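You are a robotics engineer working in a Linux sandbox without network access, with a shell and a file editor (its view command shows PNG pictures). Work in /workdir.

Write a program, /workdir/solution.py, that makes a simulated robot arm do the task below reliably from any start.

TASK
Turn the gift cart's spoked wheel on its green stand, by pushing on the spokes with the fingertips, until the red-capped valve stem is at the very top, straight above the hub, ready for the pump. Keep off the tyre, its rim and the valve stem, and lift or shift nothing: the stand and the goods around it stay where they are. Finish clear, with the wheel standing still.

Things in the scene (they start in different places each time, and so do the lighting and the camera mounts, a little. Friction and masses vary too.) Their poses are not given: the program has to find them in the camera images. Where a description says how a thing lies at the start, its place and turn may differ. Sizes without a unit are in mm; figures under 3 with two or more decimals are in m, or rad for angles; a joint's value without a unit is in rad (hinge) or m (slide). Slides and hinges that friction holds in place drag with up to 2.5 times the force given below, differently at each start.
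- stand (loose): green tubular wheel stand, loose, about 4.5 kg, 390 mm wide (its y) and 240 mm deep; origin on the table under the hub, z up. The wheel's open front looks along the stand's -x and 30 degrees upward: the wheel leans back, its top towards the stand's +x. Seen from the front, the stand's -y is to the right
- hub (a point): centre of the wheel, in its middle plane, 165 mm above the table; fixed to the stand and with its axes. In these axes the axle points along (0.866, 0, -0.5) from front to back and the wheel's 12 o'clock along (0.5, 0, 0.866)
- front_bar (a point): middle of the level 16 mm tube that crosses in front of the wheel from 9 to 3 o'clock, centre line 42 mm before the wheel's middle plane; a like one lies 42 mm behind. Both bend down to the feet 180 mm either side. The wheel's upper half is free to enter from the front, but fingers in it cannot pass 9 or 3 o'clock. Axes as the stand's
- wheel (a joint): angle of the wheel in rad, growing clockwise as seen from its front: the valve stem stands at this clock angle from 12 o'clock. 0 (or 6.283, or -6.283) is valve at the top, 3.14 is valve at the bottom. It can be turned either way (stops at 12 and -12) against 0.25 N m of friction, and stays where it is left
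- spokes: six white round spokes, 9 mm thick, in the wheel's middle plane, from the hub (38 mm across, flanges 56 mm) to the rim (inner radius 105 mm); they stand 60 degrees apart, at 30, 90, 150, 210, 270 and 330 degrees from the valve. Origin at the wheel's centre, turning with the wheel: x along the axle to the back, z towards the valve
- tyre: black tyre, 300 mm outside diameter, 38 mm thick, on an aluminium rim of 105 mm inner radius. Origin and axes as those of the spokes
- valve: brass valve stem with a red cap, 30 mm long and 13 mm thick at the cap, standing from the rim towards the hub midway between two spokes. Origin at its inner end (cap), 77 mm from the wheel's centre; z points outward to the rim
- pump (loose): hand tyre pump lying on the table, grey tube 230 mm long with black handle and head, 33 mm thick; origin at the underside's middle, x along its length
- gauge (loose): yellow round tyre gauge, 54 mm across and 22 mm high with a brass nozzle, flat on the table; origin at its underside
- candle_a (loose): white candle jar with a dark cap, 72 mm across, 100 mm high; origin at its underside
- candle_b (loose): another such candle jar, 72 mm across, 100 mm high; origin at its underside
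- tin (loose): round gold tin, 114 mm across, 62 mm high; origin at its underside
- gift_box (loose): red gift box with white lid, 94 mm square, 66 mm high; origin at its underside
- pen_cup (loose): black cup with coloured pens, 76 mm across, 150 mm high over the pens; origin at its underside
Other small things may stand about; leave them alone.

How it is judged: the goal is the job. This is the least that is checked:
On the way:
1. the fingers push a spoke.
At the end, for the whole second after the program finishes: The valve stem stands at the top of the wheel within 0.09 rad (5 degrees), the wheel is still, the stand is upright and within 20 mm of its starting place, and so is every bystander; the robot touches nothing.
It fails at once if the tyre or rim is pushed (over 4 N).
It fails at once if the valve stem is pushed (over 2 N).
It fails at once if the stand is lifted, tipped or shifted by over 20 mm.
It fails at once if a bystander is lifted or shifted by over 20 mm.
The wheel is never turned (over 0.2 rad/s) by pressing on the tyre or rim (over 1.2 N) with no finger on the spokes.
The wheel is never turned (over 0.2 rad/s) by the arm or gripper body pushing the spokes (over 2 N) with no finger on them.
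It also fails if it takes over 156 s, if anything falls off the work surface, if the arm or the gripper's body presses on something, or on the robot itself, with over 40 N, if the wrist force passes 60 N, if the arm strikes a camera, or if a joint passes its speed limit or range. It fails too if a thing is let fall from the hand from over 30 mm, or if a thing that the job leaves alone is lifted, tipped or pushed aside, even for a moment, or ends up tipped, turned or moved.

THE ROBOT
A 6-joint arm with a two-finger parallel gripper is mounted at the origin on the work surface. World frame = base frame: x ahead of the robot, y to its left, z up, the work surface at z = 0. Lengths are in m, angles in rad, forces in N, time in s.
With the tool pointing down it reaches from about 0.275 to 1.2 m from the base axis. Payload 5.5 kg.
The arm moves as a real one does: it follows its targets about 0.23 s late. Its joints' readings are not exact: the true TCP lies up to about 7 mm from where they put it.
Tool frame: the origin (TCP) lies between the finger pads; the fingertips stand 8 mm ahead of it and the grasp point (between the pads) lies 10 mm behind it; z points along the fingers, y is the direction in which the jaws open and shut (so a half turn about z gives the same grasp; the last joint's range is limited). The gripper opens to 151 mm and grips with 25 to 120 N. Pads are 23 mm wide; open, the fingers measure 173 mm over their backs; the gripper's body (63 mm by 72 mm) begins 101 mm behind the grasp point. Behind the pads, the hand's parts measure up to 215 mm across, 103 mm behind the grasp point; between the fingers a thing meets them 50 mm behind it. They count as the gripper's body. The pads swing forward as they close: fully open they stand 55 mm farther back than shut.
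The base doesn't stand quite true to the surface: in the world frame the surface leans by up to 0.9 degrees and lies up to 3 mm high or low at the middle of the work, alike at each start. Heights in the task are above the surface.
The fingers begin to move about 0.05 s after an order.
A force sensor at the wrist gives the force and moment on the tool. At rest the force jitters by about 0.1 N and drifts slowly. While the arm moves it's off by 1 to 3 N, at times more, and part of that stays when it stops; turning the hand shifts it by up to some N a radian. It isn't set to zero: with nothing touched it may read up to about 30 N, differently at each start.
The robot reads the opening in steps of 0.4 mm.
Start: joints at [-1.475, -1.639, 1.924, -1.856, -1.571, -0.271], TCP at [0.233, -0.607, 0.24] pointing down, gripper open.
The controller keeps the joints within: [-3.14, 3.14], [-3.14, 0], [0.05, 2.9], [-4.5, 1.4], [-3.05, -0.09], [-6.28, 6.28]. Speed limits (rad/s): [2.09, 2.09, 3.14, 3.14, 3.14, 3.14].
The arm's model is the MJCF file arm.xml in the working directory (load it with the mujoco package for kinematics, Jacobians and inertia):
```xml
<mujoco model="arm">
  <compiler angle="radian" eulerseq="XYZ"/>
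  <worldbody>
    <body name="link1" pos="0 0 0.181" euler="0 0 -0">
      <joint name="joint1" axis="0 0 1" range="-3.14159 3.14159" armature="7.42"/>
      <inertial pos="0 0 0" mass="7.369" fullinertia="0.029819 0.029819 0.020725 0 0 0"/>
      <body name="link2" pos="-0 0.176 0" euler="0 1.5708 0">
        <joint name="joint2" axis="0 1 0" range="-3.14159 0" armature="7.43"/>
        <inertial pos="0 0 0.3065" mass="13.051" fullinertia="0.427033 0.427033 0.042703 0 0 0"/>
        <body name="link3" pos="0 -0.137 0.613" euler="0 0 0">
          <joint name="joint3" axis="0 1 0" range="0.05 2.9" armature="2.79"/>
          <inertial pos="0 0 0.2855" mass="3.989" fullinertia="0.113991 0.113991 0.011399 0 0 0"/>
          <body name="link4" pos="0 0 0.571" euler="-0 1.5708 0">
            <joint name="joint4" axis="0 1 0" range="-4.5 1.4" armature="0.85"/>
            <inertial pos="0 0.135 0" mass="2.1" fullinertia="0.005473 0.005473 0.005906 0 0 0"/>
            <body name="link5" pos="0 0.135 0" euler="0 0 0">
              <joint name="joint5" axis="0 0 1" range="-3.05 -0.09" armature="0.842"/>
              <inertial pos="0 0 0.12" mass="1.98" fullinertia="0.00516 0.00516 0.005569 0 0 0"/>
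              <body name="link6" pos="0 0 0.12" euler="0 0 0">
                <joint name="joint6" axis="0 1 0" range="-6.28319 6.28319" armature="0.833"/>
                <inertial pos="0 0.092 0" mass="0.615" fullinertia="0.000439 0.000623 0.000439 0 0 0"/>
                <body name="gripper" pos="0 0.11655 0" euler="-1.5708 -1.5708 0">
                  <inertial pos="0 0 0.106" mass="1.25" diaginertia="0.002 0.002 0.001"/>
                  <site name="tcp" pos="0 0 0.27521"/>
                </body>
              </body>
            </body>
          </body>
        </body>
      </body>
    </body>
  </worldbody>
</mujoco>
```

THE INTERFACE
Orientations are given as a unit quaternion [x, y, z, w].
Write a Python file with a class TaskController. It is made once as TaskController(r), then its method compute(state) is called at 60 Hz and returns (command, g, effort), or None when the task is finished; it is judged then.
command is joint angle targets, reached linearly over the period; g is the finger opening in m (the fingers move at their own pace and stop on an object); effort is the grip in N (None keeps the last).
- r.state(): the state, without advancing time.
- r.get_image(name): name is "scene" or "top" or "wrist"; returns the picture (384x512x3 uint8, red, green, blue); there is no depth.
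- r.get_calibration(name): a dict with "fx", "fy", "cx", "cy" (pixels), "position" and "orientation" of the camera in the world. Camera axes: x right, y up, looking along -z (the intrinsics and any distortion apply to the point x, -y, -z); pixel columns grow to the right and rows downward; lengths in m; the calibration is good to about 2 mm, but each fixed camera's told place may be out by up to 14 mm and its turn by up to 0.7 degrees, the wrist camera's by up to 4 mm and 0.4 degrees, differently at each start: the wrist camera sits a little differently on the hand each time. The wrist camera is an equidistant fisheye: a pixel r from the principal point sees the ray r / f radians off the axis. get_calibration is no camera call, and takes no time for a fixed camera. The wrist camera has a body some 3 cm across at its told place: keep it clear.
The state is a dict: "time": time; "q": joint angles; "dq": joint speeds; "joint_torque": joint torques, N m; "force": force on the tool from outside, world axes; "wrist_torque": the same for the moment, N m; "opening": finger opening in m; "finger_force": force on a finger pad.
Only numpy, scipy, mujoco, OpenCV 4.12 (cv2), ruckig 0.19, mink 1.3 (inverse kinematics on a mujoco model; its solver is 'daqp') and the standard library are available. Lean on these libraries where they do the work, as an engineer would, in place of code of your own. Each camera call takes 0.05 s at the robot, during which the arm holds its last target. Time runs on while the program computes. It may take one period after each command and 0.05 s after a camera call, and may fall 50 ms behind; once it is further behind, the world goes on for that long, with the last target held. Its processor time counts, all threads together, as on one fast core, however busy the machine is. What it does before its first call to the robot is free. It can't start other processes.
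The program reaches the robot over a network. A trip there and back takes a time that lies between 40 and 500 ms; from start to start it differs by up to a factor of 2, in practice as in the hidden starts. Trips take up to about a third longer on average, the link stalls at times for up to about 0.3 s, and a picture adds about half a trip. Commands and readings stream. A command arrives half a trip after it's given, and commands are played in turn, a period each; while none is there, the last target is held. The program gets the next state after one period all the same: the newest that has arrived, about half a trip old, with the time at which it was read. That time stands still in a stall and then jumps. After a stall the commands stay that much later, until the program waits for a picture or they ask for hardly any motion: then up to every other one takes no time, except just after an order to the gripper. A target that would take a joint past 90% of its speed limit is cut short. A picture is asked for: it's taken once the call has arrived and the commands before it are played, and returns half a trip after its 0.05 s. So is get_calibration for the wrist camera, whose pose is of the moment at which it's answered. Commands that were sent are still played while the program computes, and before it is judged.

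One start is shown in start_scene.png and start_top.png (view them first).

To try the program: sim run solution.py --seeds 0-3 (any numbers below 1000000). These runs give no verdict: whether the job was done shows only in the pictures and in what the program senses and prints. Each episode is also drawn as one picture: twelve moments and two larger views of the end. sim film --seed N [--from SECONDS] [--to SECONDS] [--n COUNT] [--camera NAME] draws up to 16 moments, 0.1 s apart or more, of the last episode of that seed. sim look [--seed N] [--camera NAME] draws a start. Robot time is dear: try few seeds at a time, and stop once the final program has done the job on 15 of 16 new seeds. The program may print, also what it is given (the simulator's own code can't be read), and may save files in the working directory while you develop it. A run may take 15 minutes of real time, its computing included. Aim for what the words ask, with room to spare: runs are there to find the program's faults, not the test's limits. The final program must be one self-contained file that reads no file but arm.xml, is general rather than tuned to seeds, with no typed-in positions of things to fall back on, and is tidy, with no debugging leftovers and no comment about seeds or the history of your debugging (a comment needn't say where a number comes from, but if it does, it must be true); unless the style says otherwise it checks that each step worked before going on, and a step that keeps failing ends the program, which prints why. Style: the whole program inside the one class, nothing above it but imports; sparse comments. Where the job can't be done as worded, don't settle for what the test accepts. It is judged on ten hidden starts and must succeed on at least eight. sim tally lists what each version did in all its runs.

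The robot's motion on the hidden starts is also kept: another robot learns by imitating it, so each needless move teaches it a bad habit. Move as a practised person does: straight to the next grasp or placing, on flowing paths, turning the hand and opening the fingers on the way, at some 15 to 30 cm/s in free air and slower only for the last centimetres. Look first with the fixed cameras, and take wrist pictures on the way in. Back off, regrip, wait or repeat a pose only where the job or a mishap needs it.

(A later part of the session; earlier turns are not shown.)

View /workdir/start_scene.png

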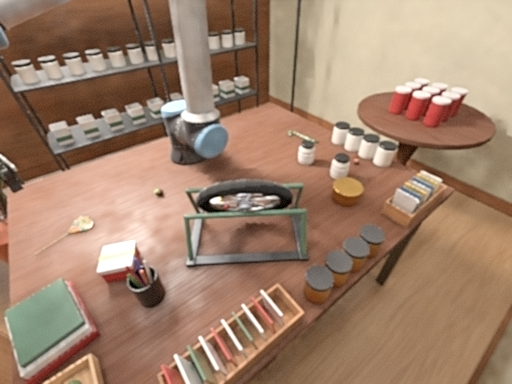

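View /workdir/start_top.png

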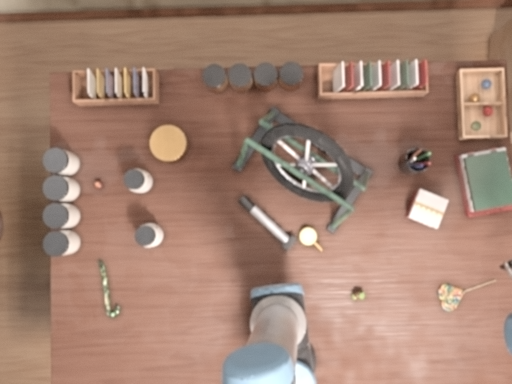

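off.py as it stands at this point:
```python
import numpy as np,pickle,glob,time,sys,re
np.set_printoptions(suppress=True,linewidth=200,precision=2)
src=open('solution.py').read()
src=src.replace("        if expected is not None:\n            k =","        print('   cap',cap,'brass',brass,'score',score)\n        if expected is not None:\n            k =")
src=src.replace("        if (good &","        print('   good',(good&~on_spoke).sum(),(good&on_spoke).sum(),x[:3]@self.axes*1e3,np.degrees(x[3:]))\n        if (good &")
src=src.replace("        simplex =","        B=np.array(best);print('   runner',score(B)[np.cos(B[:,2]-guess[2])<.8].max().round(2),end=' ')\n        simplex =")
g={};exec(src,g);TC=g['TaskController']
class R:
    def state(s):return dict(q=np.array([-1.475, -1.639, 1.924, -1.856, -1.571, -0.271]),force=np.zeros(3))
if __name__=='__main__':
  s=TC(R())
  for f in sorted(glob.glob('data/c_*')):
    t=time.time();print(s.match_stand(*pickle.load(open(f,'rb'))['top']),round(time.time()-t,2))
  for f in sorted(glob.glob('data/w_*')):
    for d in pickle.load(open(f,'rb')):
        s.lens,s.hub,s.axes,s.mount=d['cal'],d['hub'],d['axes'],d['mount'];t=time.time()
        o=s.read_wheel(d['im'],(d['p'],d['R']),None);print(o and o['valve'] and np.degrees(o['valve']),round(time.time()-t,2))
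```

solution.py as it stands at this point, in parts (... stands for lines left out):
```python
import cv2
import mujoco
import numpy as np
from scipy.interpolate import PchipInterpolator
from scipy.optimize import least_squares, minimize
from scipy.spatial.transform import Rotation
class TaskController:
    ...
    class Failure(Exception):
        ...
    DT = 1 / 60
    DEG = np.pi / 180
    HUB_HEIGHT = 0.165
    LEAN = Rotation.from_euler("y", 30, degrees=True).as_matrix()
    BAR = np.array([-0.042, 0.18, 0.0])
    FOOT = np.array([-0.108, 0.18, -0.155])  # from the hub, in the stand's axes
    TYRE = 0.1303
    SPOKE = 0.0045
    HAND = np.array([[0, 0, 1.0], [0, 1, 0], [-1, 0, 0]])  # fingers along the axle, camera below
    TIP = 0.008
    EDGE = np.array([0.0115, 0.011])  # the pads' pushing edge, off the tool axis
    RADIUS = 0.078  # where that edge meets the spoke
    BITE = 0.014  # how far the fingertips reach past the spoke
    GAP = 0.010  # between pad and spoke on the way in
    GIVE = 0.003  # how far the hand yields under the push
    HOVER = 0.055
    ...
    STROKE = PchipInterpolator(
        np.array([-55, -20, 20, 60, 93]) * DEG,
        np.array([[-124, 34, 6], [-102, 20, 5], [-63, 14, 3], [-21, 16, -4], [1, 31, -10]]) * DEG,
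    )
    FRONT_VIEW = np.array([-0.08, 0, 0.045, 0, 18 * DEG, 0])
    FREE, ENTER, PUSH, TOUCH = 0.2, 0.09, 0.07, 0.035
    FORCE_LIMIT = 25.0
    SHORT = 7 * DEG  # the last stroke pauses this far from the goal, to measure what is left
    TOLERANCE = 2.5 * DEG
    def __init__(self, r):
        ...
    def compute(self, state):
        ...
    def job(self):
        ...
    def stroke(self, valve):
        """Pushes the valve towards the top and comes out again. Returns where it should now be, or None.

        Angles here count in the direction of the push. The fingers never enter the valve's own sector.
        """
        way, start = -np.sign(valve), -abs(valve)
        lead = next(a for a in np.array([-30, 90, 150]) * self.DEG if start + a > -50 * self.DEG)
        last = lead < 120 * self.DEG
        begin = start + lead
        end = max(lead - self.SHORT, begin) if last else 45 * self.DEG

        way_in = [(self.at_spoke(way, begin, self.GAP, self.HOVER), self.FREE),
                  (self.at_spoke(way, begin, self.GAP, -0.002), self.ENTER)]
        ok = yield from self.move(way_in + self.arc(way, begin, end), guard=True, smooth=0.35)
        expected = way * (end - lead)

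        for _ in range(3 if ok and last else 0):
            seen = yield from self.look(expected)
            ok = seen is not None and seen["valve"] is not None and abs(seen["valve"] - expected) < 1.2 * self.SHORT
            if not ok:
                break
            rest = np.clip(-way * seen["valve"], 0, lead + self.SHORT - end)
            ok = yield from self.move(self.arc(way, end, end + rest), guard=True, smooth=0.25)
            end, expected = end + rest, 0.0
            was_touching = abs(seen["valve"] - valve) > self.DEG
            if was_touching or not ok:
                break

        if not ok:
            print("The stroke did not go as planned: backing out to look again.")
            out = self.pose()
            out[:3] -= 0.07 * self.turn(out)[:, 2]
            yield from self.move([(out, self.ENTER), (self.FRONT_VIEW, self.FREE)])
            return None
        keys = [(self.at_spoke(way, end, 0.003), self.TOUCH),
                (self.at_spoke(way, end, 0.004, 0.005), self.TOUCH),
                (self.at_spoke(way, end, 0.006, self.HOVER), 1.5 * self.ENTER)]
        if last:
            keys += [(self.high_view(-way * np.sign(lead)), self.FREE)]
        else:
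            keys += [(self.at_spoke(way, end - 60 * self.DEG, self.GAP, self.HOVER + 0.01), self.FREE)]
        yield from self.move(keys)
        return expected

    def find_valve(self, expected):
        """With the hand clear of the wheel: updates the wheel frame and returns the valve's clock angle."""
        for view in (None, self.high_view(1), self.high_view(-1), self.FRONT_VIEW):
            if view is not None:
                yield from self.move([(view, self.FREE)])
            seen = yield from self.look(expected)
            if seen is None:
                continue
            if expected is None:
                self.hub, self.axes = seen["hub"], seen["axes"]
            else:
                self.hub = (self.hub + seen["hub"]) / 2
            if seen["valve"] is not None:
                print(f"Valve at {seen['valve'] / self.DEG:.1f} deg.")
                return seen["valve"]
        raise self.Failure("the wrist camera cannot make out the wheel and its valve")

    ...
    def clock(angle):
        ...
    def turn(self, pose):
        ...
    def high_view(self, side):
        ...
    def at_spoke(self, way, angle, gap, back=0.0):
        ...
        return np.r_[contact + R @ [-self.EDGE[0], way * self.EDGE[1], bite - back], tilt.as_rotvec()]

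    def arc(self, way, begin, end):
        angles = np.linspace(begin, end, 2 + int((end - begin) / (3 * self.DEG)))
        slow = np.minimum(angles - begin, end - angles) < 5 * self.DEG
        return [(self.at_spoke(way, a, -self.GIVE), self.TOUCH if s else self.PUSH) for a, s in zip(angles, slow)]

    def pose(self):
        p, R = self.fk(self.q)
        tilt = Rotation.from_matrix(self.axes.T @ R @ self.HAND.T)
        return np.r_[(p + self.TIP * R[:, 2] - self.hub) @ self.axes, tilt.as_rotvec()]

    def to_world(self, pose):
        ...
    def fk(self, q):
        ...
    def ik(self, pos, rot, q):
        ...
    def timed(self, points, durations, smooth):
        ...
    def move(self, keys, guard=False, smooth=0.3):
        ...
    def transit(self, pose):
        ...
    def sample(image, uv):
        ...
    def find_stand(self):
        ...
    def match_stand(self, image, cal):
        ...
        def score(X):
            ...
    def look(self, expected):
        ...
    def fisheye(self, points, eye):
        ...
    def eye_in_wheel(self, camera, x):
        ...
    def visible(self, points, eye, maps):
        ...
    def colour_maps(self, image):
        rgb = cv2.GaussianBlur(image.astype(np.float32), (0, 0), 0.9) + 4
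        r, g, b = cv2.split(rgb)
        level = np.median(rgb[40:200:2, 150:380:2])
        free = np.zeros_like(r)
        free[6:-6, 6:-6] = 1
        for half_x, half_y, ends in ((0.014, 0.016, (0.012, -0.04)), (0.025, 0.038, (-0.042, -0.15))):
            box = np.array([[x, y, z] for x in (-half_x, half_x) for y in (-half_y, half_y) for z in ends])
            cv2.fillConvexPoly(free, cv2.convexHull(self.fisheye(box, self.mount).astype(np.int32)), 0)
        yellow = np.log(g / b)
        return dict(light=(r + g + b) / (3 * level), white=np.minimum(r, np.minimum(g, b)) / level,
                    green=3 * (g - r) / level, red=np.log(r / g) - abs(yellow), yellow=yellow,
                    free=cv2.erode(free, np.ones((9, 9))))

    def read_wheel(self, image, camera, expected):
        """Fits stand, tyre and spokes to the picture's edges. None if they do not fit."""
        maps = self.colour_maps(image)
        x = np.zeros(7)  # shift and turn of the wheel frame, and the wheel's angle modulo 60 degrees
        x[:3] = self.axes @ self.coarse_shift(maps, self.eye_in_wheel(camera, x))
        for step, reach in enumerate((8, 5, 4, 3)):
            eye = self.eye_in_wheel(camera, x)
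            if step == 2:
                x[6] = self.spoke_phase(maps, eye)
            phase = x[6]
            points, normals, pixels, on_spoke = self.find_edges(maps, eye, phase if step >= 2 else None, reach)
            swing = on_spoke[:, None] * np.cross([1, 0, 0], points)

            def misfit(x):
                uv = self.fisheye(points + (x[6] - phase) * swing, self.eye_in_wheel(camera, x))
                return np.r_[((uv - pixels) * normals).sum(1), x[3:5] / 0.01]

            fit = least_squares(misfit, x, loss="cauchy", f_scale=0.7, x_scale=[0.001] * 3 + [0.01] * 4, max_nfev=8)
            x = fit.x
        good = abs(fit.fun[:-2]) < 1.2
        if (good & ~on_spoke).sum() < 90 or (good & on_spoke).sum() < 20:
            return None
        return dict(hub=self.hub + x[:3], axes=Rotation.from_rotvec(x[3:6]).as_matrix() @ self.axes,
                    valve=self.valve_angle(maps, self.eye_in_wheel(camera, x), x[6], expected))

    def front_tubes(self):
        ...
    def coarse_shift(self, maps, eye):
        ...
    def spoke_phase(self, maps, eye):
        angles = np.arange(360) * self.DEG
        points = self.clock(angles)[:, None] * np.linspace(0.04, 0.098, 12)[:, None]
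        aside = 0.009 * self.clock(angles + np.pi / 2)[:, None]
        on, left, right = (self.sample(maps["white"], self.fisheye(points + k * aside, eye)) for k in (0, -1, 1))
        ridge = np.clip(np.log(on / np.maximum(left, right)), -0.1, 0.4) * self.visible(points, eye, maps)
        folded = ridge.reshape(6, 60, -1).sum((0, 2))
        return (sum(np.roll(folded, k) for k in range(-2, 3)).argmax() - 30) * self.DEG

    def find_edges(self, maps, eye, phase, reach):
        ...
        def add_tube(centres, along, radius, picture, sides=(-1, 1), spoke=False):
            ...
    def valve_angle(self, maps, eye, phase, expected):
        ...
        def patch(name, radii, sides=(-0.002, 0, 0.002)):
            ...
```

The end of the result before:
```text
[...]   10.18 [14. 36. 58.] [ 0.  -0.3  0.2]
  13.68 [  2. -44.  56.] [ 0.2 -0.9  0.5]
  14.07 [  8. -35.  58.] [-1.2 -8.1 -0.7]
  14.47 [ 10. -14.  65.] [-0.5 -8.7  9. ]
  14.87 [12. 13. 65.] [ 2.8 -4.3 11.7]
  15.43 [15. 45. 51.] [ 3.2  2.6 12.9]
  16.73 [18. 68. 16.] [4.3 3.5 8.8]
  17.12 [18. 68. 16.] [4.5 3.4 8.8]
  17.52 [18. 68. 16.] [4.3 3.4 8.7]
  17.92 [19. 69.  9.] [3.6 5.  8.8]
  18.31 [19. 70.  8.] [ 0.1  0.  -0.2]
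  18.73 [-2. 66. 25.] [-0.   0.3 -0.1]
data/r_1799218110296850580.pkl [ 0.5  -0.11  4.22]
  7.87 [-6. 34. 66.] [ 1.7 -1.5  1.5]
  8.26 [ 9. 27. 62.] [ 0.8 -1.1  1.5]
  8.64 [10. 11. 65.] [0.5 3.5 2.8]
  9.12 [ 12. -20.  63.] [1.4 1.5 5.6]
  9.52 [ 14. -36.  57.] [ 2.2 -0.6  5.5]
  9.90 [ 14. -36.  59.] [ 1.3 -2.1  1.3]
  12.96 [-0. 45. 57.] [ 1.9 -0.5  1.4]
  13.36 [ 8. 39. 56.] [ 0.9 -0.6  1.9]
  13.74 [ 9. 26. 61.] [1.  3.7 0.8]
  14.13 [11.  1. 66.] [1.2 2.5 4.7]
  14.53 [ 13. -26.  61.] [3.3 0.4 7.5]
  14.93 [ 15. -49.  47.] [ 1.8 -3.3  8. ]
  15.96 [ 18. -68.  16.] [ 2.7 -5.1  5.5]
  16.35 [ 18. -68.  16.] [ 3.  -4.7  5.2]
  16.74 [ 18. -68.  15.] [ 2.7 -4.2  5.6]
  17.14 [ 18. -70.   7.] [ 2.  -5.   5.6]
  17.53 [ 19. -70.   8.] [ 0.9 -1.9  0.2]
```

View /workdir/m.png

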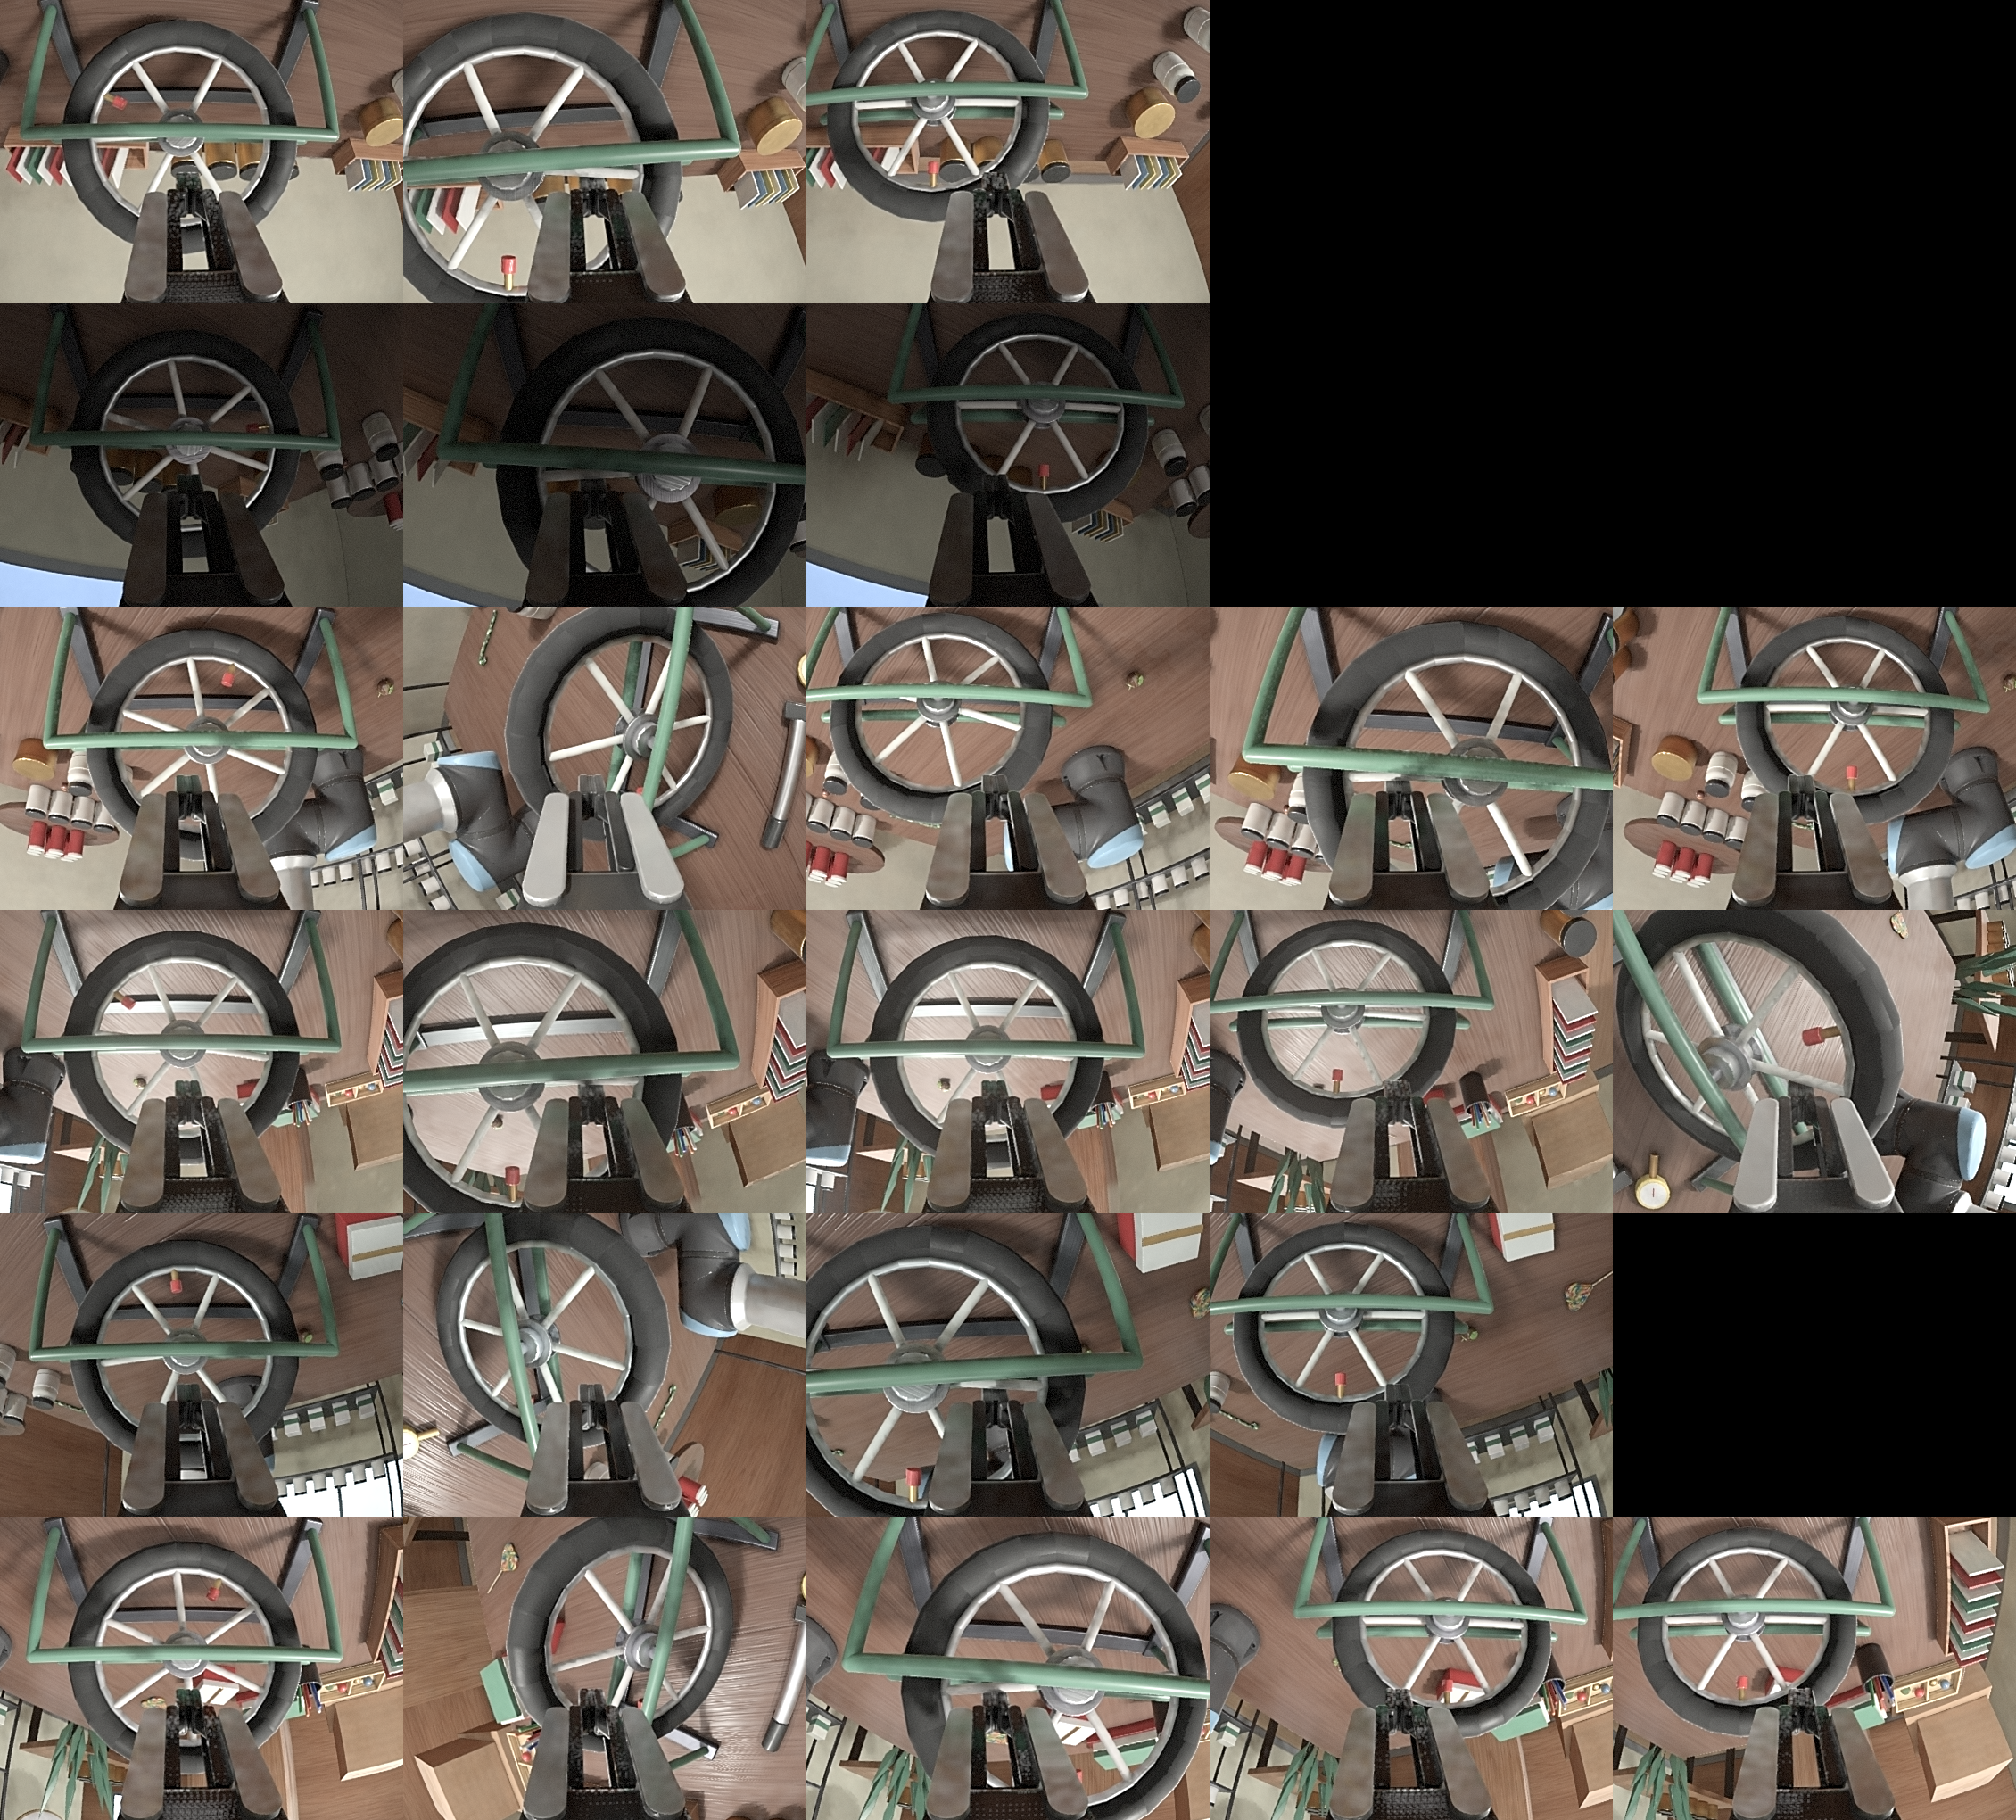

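```bash
cd /workdir; cat > dbg.py <<'E'
from off import *
import cv2,io,contextlib
s=TC(R());T=[]
fe=s.find_edges
def spy(maps,eye,phase,reach):
    o=fe(maps,eye,phase,reach);s.last=(o,eye);return o
s.find_edges=spy
for f in sorted(glob.glob('data/r_*')):
    for i,d in enumerate(pickle.load(open(f,'rb'))['looks']):
        s.lens,s.hub,s.axes,s.mount=d['cal'],d['hub'],d['axes'],d['mount'];b=io.StringIO()
        with contextlib.redirect_stdout(b):o=s.read_wheel(d['im'],(d['p'],d['R']),d['e'])
        bad=o is None or o['valve'] is None
        print(f[-10:-4],i,b.getvalue().split('\n')[0],d['e'] and round(np.degrees(d['e']),1),'BAD' if bad else round(np.degrees(o['valve']),1))
        if bad:
            I=cv2.resize(d['im'][...,::-1],None,fx=1.7,fy=1.7,interpolation=cv2.INTER_CUBIC)
            for p in s.fisheye(s.last[0][0],s.last[1]):cv2.circle(I,tuple(int(a) for a in p*1.7+.5),1,(0,0,255),-1)
            T.append(I)
T+=[T[0]*0]*3
cv2.imwrite('m.png',np.vstack([np.hstack(T[i:i+2]) for i in range(0,len(T)-3,2)]))
E
python dbg.py
```

View /workdir/m.png

```text
638581 0    good 172 49 [-3.8  -4.17 -4.24] [-0.29 -0.46 -0.79 -3.42] None 116.6
638581 1    good 124 51 [ 1.2  11.11  2.12] [-0.19  0.46  0.29 11.49] 7.0 11.5
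638581 2    good 194 104 [-1.19  9.57  4.13] [ 0.1  -0.23  0.57 -2.18] 0.0 -2.2
620671 0    good 170 42 [-1.23  6.53 -3.92] [-0.37 -0.13 -0.39 -5.  ] None 115.0
620671 1    good 131 43 [-1.05  0.24  1.04] [ 0.19  0.25 -0.18  8.22] 7.0 8.2
620671 2    good 86 27 [ 0. -0.  0.] [-0.  0. -0.  0.] 0.0 BAD
015644 0    good 205 75 [ 10.17 -13.39   7.69] [-0.1  -0.48 -0.33 14.84] None -165.2
015644 1    good 190 76 [-0.71  0.65  1.64] [-0.18 -0.29  0.28  8.05] -105.0 -112.0
015644 2    good 160 65 [ 1.15 -4.54 -1.64] [  0.29   0.37  -0.48 -13.89] -7.0 -13.9
015644 3    good 216 112 [ 0.02 -3.43  2.75] [-0.38  0.35 -0.17  1.31] 0.0 1.3
557406 0    good 196 82 [ 22.77 -21.98  12.23] [ -0.22  -0.19  -0.21 -29.94] None 150.1
557406 1    good 193 81 [-2.04 -5.18 -0.7 ] [-0.46  0.19 -1.14 -7.74] 105.0 112.3
557406 2    good 183 87 [-1.84  3.24 -0.3 ] [  0.13  -0.1    0.36 -23.44] None BAD
557406 3    good 220 102 [1.34 6.44 2.89] [  0.66  -0.12   0.85 -23.55] None 36.5
557406 4    good 169 64 [ 0.64 -1.56 -3.31] [-0.27 -0.03 -0.15 13.11] 7.0 13.1
557406 5    good 220 117 [-0.72 -3.87 -0.46] [-0.62 -0.42 -0.37 -0.88] 0.0 -0.9
328757 0    good 172 49 [-3.8  -4.17 -4.24] [-0.29 -0.46 -0.79 -3.42] None 116.6
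328757 1    good 118 54 [-0.08 -0.64  1.95] [-0.35  0.43  0.8   9.78] 7.0 9.8
328757 2    good 193 112 [-1.54 -2.62  3.67] [ 0.17 -0.25  0.9   0.23] 0.0 0.2
691924 0    good 170 42 [-1.23  6.53 -3.92] [-0.37 -0.13 -0.39 -5.  ] None 115.0
691924 1    good 129 44 [-1.52 -0.86  0.94] [0.06 0.32 0.09 7.79] 7.0 7.8
691924 2    good 190 89 [-3.45 -2.63  3.82] [ 0.25 -0.35 -0.14 -0.16] 0.0 -0.2
498652 0    good 196 82 [ 22.77 -21.98  12.23] [ -0.22  -0.19  -0.21 -29.94] None 150.1
498652 1    good 146 92 [-3.71  2.17 -3.65] [  1.58  -1.28  -2.54 -10.62] 105.0 109.4
498652 2    good 158 60 [ 3.39 -1.4   3.46] [-1.58  1.32  2.51  9.44] 7.0 9.4
498652 3    good 216 115 [ 2.8  -2.81  4.93] [-1.83  0.9   2.18 -0.04] 0.0 -0.0
306504 0    good 205 75 [ 10.17 -13.39   7.69] [-0.1  -0.48 -0.33 14.84] None -165.2
306504 1    good 108 88 [-2.72  2.32 -1.67] [-0.25  1.18  1.12 11.24] -105.0 -108.8
306504 2    good 161 68 [ 2.23 -2.53  1.64] [  0.52  -1.34  -1.87 -11.96] -7.0 -12.0
306504 3    good 212 113 [ 2.5  -2.44  3.23] [-0.13 -1.07 -1.19  1.09] 0.0 1.1
328635 0    good 172 49 [-3.8  -4.17 -4.24] [-0.29 -0.46 -0.79 -3.42] None 116.6
328635 1    good 115 49 [-0.18 -0.46  1.75] [-0.44  0.41  0.66  7.14] 7.0 7.1
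328635 2    good 194 112 [-1.86 -3.06  3.08] [ 0.15 -0.19  0.99  0.51] 0.0 0.5
851823 0    good 190 78 [4.93 5.02 0.02] [ 0.17 -0.35 -1.36 17.36] None -102.6
851823 1    good 125 59 [-1.37 -1.92  0.35] [-0.07  0.2   0.03 -7.3 ] -7.0 -7.3
851823 2    good 204 117 [-4.27 -2.11  2.13] [-0.15 -0.2   0.54  0.58] 0.0 0.6
974777 0    good 156 67 [-0.65 25.81 -3.59] [ 0.11 -0.06  1.09 20.86] None -159.1
974777 1    good 81 88 [-1.65 -0.43  1.59] [ 0.69 -1.01  1.82 14.63] -105.0 BAD
974777 2    good 191 85 [-3.46  2.47 -2.24] [-0.43  0.8  -1.4  15.11] -105.0 -104.9
974777 3    good 115 50 [ 0.34 -0.62  0.53] [ 0.95 -0.01 -1.76 -5.4 ] -7.0 -5.4
974777 4    good 178 115 [-1.9   0.2   1.04] [ 0.52  0.28 -0.32  0.06] 0.0 0.1
569530 0    good 171 36 [-5.09 -2.21 -2.44] [-0.23  0.25  0.24  7.97] None 128.0
569530 1    good 99 11 [-0.42  0.51  0.84] [ 1.03  0.04 -0.5  14.93] 7.0 BAD
569530 2    good 171 22 [-2.7  -3.15  3.47] [-0.05  0.57 -0.72  3.97] None BAD
569530 3    good 212 42 [ 3.14  4.23 -0.25] [ 0.12 -0.74  0.49  4.15] None 4.2
569530 4    good 117 30 [-1.53  1.72 -3.61] [1.02 0.42 0.08 2.19] 4.2 2.2
569530 5    good 198 70 [-3.04 -3.2  -2.89] [ 0.74  1.21  1.98 -0.46] 0.0 -0.5
760854 0    good 158 46 [5.96 0.73 0.37] [ 0.16 -0.21  1.82 -6.24] None 173.8
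760854 1    good 110 72 [-3.14 -0.15 -0.25] [ -1.84   1.23  -2.59 -13.99] 105.0 106.0
760854 2    good 108 53 [ 0.49  0.81 -0.63] [ 0.16 -0.64  0.1   7.53] 7.0 7.5
760854 3    good 193 113 [-0.32  1.39  0.62] [ 0.25  0.32 -0.59 -0.45] 0.0 -0.4
850580 0    good 170 69 [-1.15  1.49  1.77] [-0.11 -0.19  0.6  24.16] None -155.8
850580 1    good 98 62 [-2.11  0.79  1.4 ] [ 0.57  0.87  2.12 13.68] -105.0 -106.3
850580 2    good 111 52 [-0.03 -0.7  -0.99] [-0.13 -0.39 -0.29 -8.03] -7.0 -8.0
850580 3    good 83 31 [ 0. -0.  0.] [-0.  0. -0. -0.] 0.0 BAD
850580 4    good 201 116 [2.47 0.6  0.81] [-0.35  0.05 -0.03  0.74] 0.0 0.7
```

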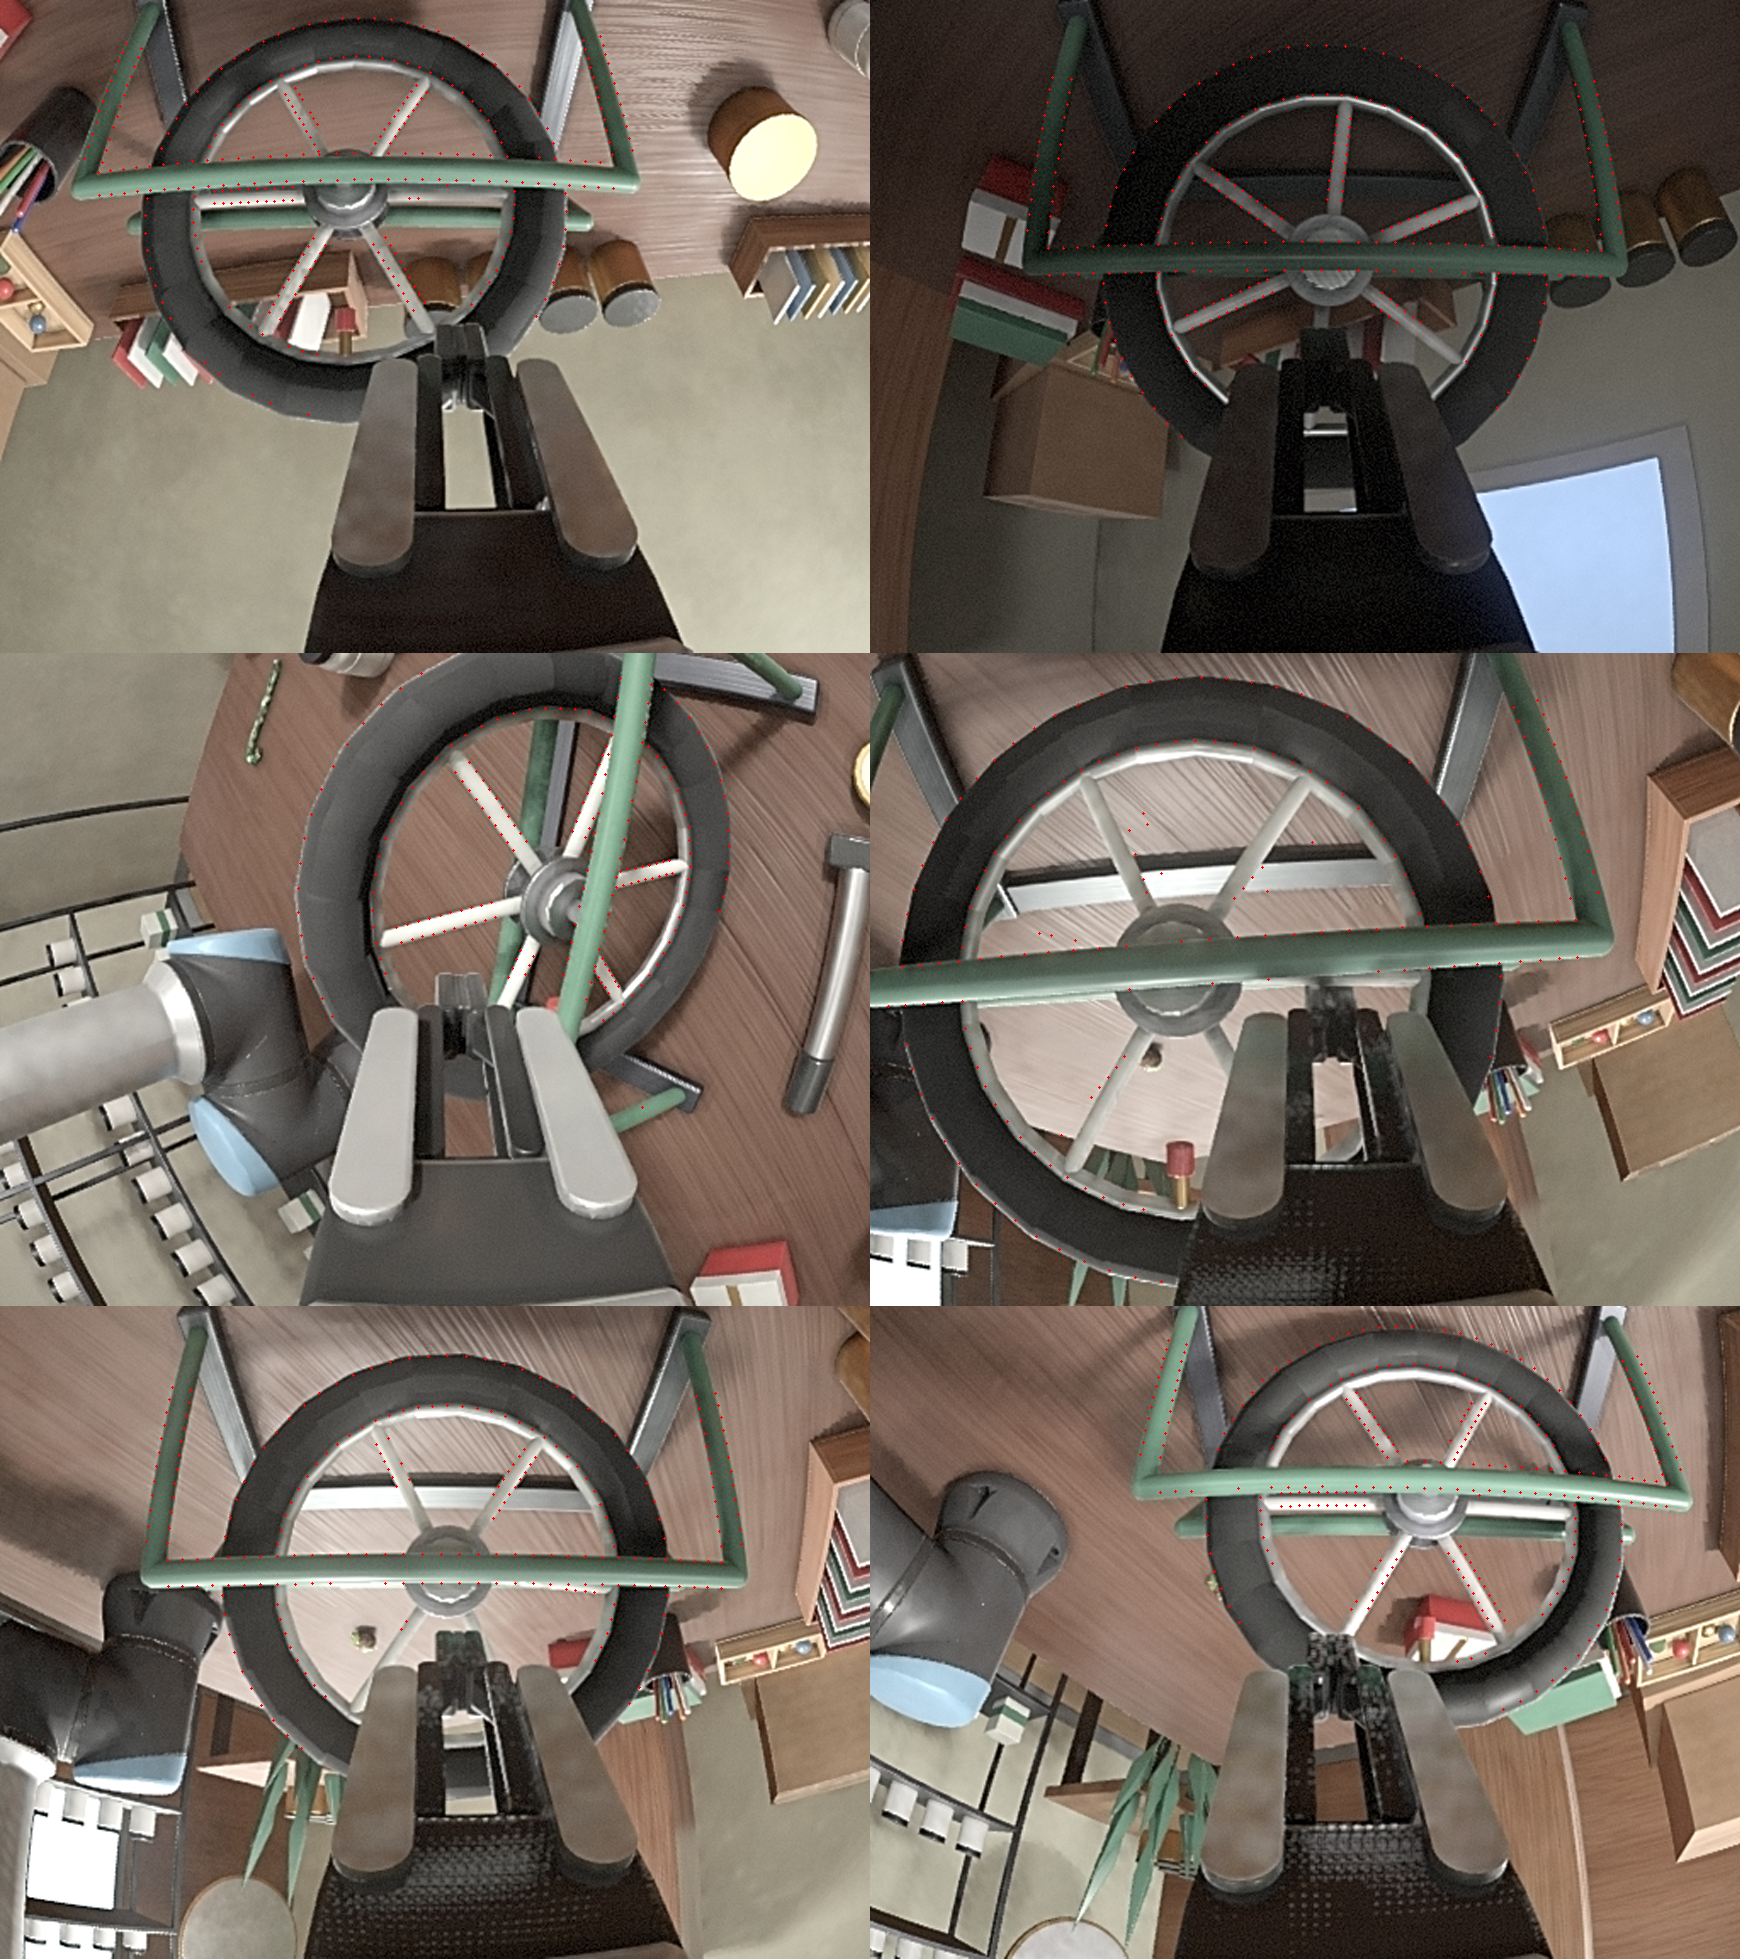

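```bash
cd /workdir; python - <<'E'
s=open('solution.py').read()
def rep(a,b):
    global s
    assert s.count(a)==1,a
    s=s.replace(a,b)
def between(a,b,new):
    global s
    i=s.index(a);j=s.index(b,i);s=s[:i]+new+s[j:]
rep("white=np.minimum(r, np.minimum(g, b)) / level,","white=(b - 2.5 * abs(r - g)) / level,")
rep("np.clip(np.log(on / np.maximum(left, right)), -0.1, 0.4)","np.clip(on - np.maximum(left, right), -0.1, 0.4)")
between("            def misfit(x):","        return dict(hub",'''            def misfit(change):
                new = x + change
                uv = self.fisheye(points + change[6] * swing, self.eye_in_wheel(camera, new))
                return np.r_[((uv - pixels) * normals).sum(1), np.repeat(new[3:6] / trust, 20)]

            fit = least_squares(misfit, np.zeros(7), loss="cauchy", f_scale=0.7, max_nfev=10,
                                x_scale=[0.005] * 3 + [0.03] * 4)
            x = x + fit.x
        good = abs(fit.fun[:len(points)]) < 1.2
        if (good & ~on_spoke).sum() < 70 or (good & on_spoke).sum() < 25:
            return None
''')
rep("            phase = x[6]\n","")
rep("eye, phase if step >= 2","eye, x[6] if step >= 2")
rep("        for step, reach in","        trust = np.array([0.03, 0.03, 1] if expected is None else [0.01] * 3)  # how far the frame may turn\n        for step, reach in")
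between("        for _ in range(3 if ok and last","    def find_valve",'''        for _ in range(3 if ok and last else 0):
            seen = yield from self.look(expected)
            now = expected if seen is None else seen["valve"]
            ok = now is not None and abs(now - expected) < 1.2 * self.SHORT
            if not ok:
                break
            rest = np.clip(-way * now, 0, lead + self.SHORT - end)
            ok = yield from self.move(self.arc(way, end, end + rest), guard=True, smooth=0.25)
            end, expected = end + rest, 0.0
            was_touching = abs(now - valve) > self.DEG
            if was_touching or not ok:
                break

        if not ok:
            print("The stroke did not go as planned: backing out to look again.")
        if ok and not last:
            after = self.at_spoke(way, end - 60 * self.DEG, self.GAP, self.HOVER + 0.01)
        else:
            after = self.high_view(1 if self.pose()[1] > 0 else -1)
        yield from self.move(self.way_out() + [(after, self.FREE)])
        return expected if ok else None

''')
rep("    def pose(self):",'''    def way_out(self):
        """Off the spoke first, then back along the fingers."""
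        pose = self.pose()
        R = self.turn(pose)
        steps = ((0.006, 0, self.TOUCH), (0.007, 0.005, self.TOUCH), (0.009, self.HOVER, 1.5 * self.ENTER))
        return [(pose - np.r_[R @ [off, 0, back], 0, 0, 0], speed) for off, back, speed in steps]

    def pose(self):''')
open('solution.py','w').write(s)
E
python dbg.py;python off.py | grep -v -e cap -e runner | paste - -; python paths.py | head -9
```

```text
638581 0    good 172 47 [-3.57 -4.43 -4.33] [-0.18 -0.32 -0.63 -3.29] None 116.7
638581 1    good 119 55 [ 1.15 11.24  2.16] [-0.09  0.13  0.16 11.28] 7.0 11.3
638581 2    good 192 105 [-1.14  9.64  4.06] [-0.04 -0.06  0.33 -2.25] 0.0 -2.3
620671 0    good 173 47 [-1.13  6.5  -3.96] [-0.31 -0.09 -0.34 -4.99] None 115.0
620671 1    good 133 44 [-1.16  0.27  1.14] [ 0.13  0.09 -0.12  8.29] 7.0 8.3
620671 2    good 187 101 [-2.04 -1.8   3.2 ] [ 0.14 -0.06 -0.11 -0.28] 0.0 -0.3
015644 0    good 201 77 [ 10.19 -13.39   7.67] [-0.07 -0.43 -0.39 14.87] None -165.1
015644 1    good 187 76 [-0.59  0.81  1.58] [-0.07 -0.11  0.07  8.05] -105.0 -111.9
015644 2    good 155 65 [ 0.99 -4.8  -1.63] [  0.17   0.16  -0.17 -13.84] -7.0 -13.8
015644 3    good 217 112 [ 0.34 -3.52  2.54] [-0.15  0.15 -0.03  1.23] 0.0 1.2
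557406 0    good 195 82 [ 22.8  -21.96  12.22] [ -0.21  -0.14  -0.24 -29.94] None 150.1
557406 1    good 189 80 [-1.74 -5.5  -0.77] [-0.14  0.04 -0.64 -7.65] 105.0 112.4
557406 2    good 182 88 [-1.83  3.28 -0.3 ] [  0.14  -0.09   0.36 -23.45] None BAD
557406 3    good 220 102 [1.21 6.48 2.96] [  0.61  -0.15   0.84 -23.54] None 36.5
557406 4    good 166 68 [ 0.69 -1.67 -3.28] [-0.15 -0.02 -0.05 13.12] 7.0 13.1
557406 5    good 218 117 [-0.23 -4.07 -0.78] [-0.24 -0.19 -0.16 -0.89] 0.0 -0.9
328757 0    good 172 47 [-3.57 -4.43 -4.33] [-0.18 -0.32 -0.63 -3.29] None 116.7
328757 1    good 113 50 [-0.21 -0.03  1.97] [-0.31  0.1   0.36  9.09] 7.0 9.1
328757 2    good 186 113 [-1.46 -2.56  3.56] [ 0.   -0.06  0.63  0.2 ] 0.0 0.2
691924 0    good 173 47 [-1.13  6.5  -3.96] [-0.31 -0.09 -0.34 -4.99] None 115.0
691924 1    good 131 45 [-1.61 -0.78  0.97] [0.02 0.1  0.03 7.73] 7.0 7.7
691924 2    good 189 99 [-3.24 -2.7   3.5 ] [ 0.15 -0.06 -0.11 -0.03] 0.0 -0.0
498652 0    good 195 82 [ 22.8  -21.96  12.22] [ -0.21  -0.14  -0.24 -29.94] None 150.1
498652 1    good 100 93 [-3.83  2.14 -3.5 ] [-0.03  0.08 -0.26 -7.48] 105.0 112.5
498652 2    good 103 57 [ 3.8  -1.04  3.16] [-0.04 -0.03  0.28  6.31] 7.0 6.3
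498652 3    good 141 106 [ 3.26 -2.79  4.85] [-0.15  0.04  0.12 -2.81] 0.0 -2.8
306504 0    good 201 77 [ 10.19 -13.39   7.67] [-0.07 -0.43 -0.39 14.87] None -165.1
306504 1    good 98 89 [-2.87  2.25 -1.25] [-0.02  0.09  0.2   9.78] -105.0 -110.2
306504 2    good 108 66 [ 2.43 -2.93  1.21] [ 0.07  0.04 -0.19 -9.69] -7.0 -9.7
306504 3    good 214 111 [ 2.66 -2.39  3.11] [-0.04 -0.99 -1.16  1.19] 0.0 1.2
328635 0    good 172 47 [-3.57 -4.43 -4.33] [-0.18 -0.32 -0.63 -3.29] None 116.7
328635 1    good 114 48 [-0.29 -0.35  1.71] [-0.25  0.11  0.46  6.8 ] 7.0 6.8
328635 2    good 189 112 [-1.73 -2.98  2.97] [-0.   -0.03  0.79  0.51] 0.0 0.5
851823 0    good 188 80 [ 5.08  4.98 -0.04] [ 0.13 -0.27 -1.36 17.38] None -102.6
851823 1    good 127 57 [-1.52 -1.94  0.38] [-0.05  0.06  0.   -7.23] -7.0 -7.2
851823 2    good 197 117 [-4.02 -2.09  1.99] [-0.12 -0.11  0.41  0.48] 0.0 0.5
974777 0    good 156 73 [-0.63 25.79 -3.6 ] [ 0.08 -0.06  1.13 20.9 ] None -159.1
974777 1    good 60 88 [-0.83 -0.25  1.28] [-0.01  0.    0.11 12.52] -105.0 BAD
974777 2    good 188 90 [-3.41  2.7  -2.24] [-0.16  0.5  -1.58 15.3 ] -105.0 -104.7
974777 3    good 103 53 [-1.42 -1.57 -0.17] [-0.31  0.12 -0.28 -5.24] -7.0 -5.2
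974777 4    good 172 115 [-1.53  0.27  0.53] [ 0.01  0.05 -0.15  0.03] 0.0 0.0
569530 0    good 171 36 [-5.08 -2.2  -2.54] [-0.12  0.16  0.26  8.01] None 128.0
569530 1    good 94 29 [-0.69 -0.69  1.42] [0.1  0.05 0.02 5.11] 7.0 5.1
569530 2    good 174 23 [-2.67 -3.43  3.44] [-0.08  0.38 -0.47  4.03] None BAD
569530 3    good 212 67 [ 3.    4.22 -0.1 ] [ 0.02 -0.65  0.49  4.31] None 4.3
569530 4    good 115 38 [-2.36  1.04 -2.94] [ 0.23  0.01 -0.07  1.8 ] 4.2 1.8
569530 5    good 125 75 [-3.98 -3.21 -2.55] [ 0.1   0.08  0.15 -2.79] 0.0 -2.8
760854 0    good 158 49 [5.77 0.71 0.42] [ 0.16 -0.15  1.84 -6.26] None 173.7
760854 1    good 75 81 [-4.09  0.07  0.47] [  0.02  -0.01  -0.13 -10.63] 105.0 109.4
760854 2    good 111 58 [ 0.01  0.84 -0.54] [ 0.17 -0.15  0.08  7.28] 7.0 7.3
760854 3    good 194 118 [-0.35  1.43  0.49] [-0.01  0.1  -0.38 -0.37] 0.0 -0.4
850580 0    good 167 77 [-1.17  1.55  1.77] [-0.07 -0.16  0.52 24.11] None -155.9
850580 1    good 71 73 [-2.53  0.85  2.02] [ 0.05 -0.06  0.15 11.49] -105.0 -108.5
850580 2    good 111 54 [-0.12 -0.76 -1.04] [-0.09 -0.22 -0.14 -7.81] -7.0 -7.8
850580 3    good 196 104 [-0.6  -0.01  3.9 ] [-0.04  0.1   0.07  0.79] 0.0 0.8
850580 4    good 201 116 [2.81 0.53 0.53] [-0.07 -0.01 -0.05  0.86] 0.0 0.9
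   good 190 66 [-0.92  5.26 -4.9 ] [-0.21 -0.13 -0.31 -4.92]	115.08229514101002 0.1
   good 158 64 [-0.75  3.95 -4.27] [-0.29  0.21 -0.72 -4.84]	115.16039099188923 0.1
   good 190 102 [ 21.94 -21.83  11.33] [ -0.34  -0.23  -0.59 -30.08]	149.92114691146514 0.06
   good 187 74 [ 21.36 -22.35  11.02] [ -0.29  -0.18  -0.7  -30.11]	149.8898778310608 0.06
   good 180 61 [-1.88  1.61 -7.74] [ 0.26 -0.39  0.63 16.8 ]	-163.19748602311913 0.07
   good 166 38 [-4.4   1.07 -9.47] [ 0.2  -0.53  0.48 16.79]	-163.21186929459114 0.07
   good 201 88 [  9.03 -12.86   7.59] [-0.16 -0.48 -0.   14.92]	-165.0825491319632 0.07
   good 193 63 [  9.5  -14.48   6.88] [-0.12 -0.29 -0.29 14.77]	-165.2260364538767 0.06
   good 184 66 [ 0.77 -5.55 -3.51] [ 0.14 -0.28 -0.88 14.38]	134.37636782916826 0.07
   good 172 53 [-1.04 -7.33 -2.64] [-0.28 -0.22 -0.88 14.47]	134.46945230443862 0.07
   good 191 97 [ 4.14  4.18 -1.29] [ 0.14 -0.35 -1.3  17.53]	-102.47210662777002 0.07
   good 189 69 [ 4.13  0.36 -0.13] [-0.35 -0.45 -1.61 17.56]	None 0.07
   good 177 91 [ 4.7  -4.04 -6.62] [  0.27  -0.35  -0.78 -11.31]	108.69120498970356 0.07
   good 174 79 [ 3.52 -6.31 -5.29] [ -0.04  -0.48  -0.66 -11.27]	108.73358892174326 0.07
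   good 204 77 [ 3.14  5.5  -1.96] [ 0.59 -0.02  0.14 -1.17]	-121.16557050254553 0.07
   good 203 80 [ 1.51  1.   -0.68] [ 0.23 -0.33 -0.34 -1.15]	-121.15301775344439 0.07
   good 170 64 [ 2.48  8.97 -0.67] [ 0.3  -0.31  0.84  1.91]	-178.0887247903618 0.06
   good 168 80 [ 2.72  7.83 -2.32] [ 0.43 -0.47  0.48  1.94]	-178.06232365090543 0.07
   good 188 69 [ -9.2   17.19 -10.43] [  0.12  -0.05  -0.07 -25.7 ]	-145.69607928357152 0.07
   good 184 61 [-10.23  14.65 -10.56] [ -0.16  -0.05  -0.48 -25.73]	-145.72715751514468 0.07
-179 14.2 3.05 {'fb': 5, 'rb': 14, 'tyre': 10, 'rim': 12, 'hub': 10}
-141 13.133333333333333 3.05 {'fb': 5, 'rb': 14, 'tyre': 10, 'rim': 12, 'hub': 10}
-139 10.416666666666666 3.05 {'fb': 5, 'rb': 14, 'tyre': 10, 'rim': 12, 'hub': 10}
-110 9.583333333333334 3.05 {'fb': 5, 'rb': 14, 'tyre': 10, 'rim': 12, 'hub': 10}
120 9.866666666666667 3.05 {'fb': 5, 'rb': 14, 'tyre': 10, 'rim': 12, 'hub': 10}
160 13.666666666666666 3.05 {'fb': 5, 'rb': 14, 'tyre': 10, 'rim': 12, 'hub': 10}
-19 8.916666666666666 3.05 {'fb': 14, 'rb': 37, 'tyre': 11, 'rim': 12, 'hub': 26}
-4 8.55 3.05 {'fb': 24, 'rb': 42, 'tyre': 14, 'rim': 16, 'hub': 26}
25 7.333333333333333 3.05 {'fb': 5, 'rb': 14, 'tyre': 9, 'rim': 11, 'hub': 10}
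```

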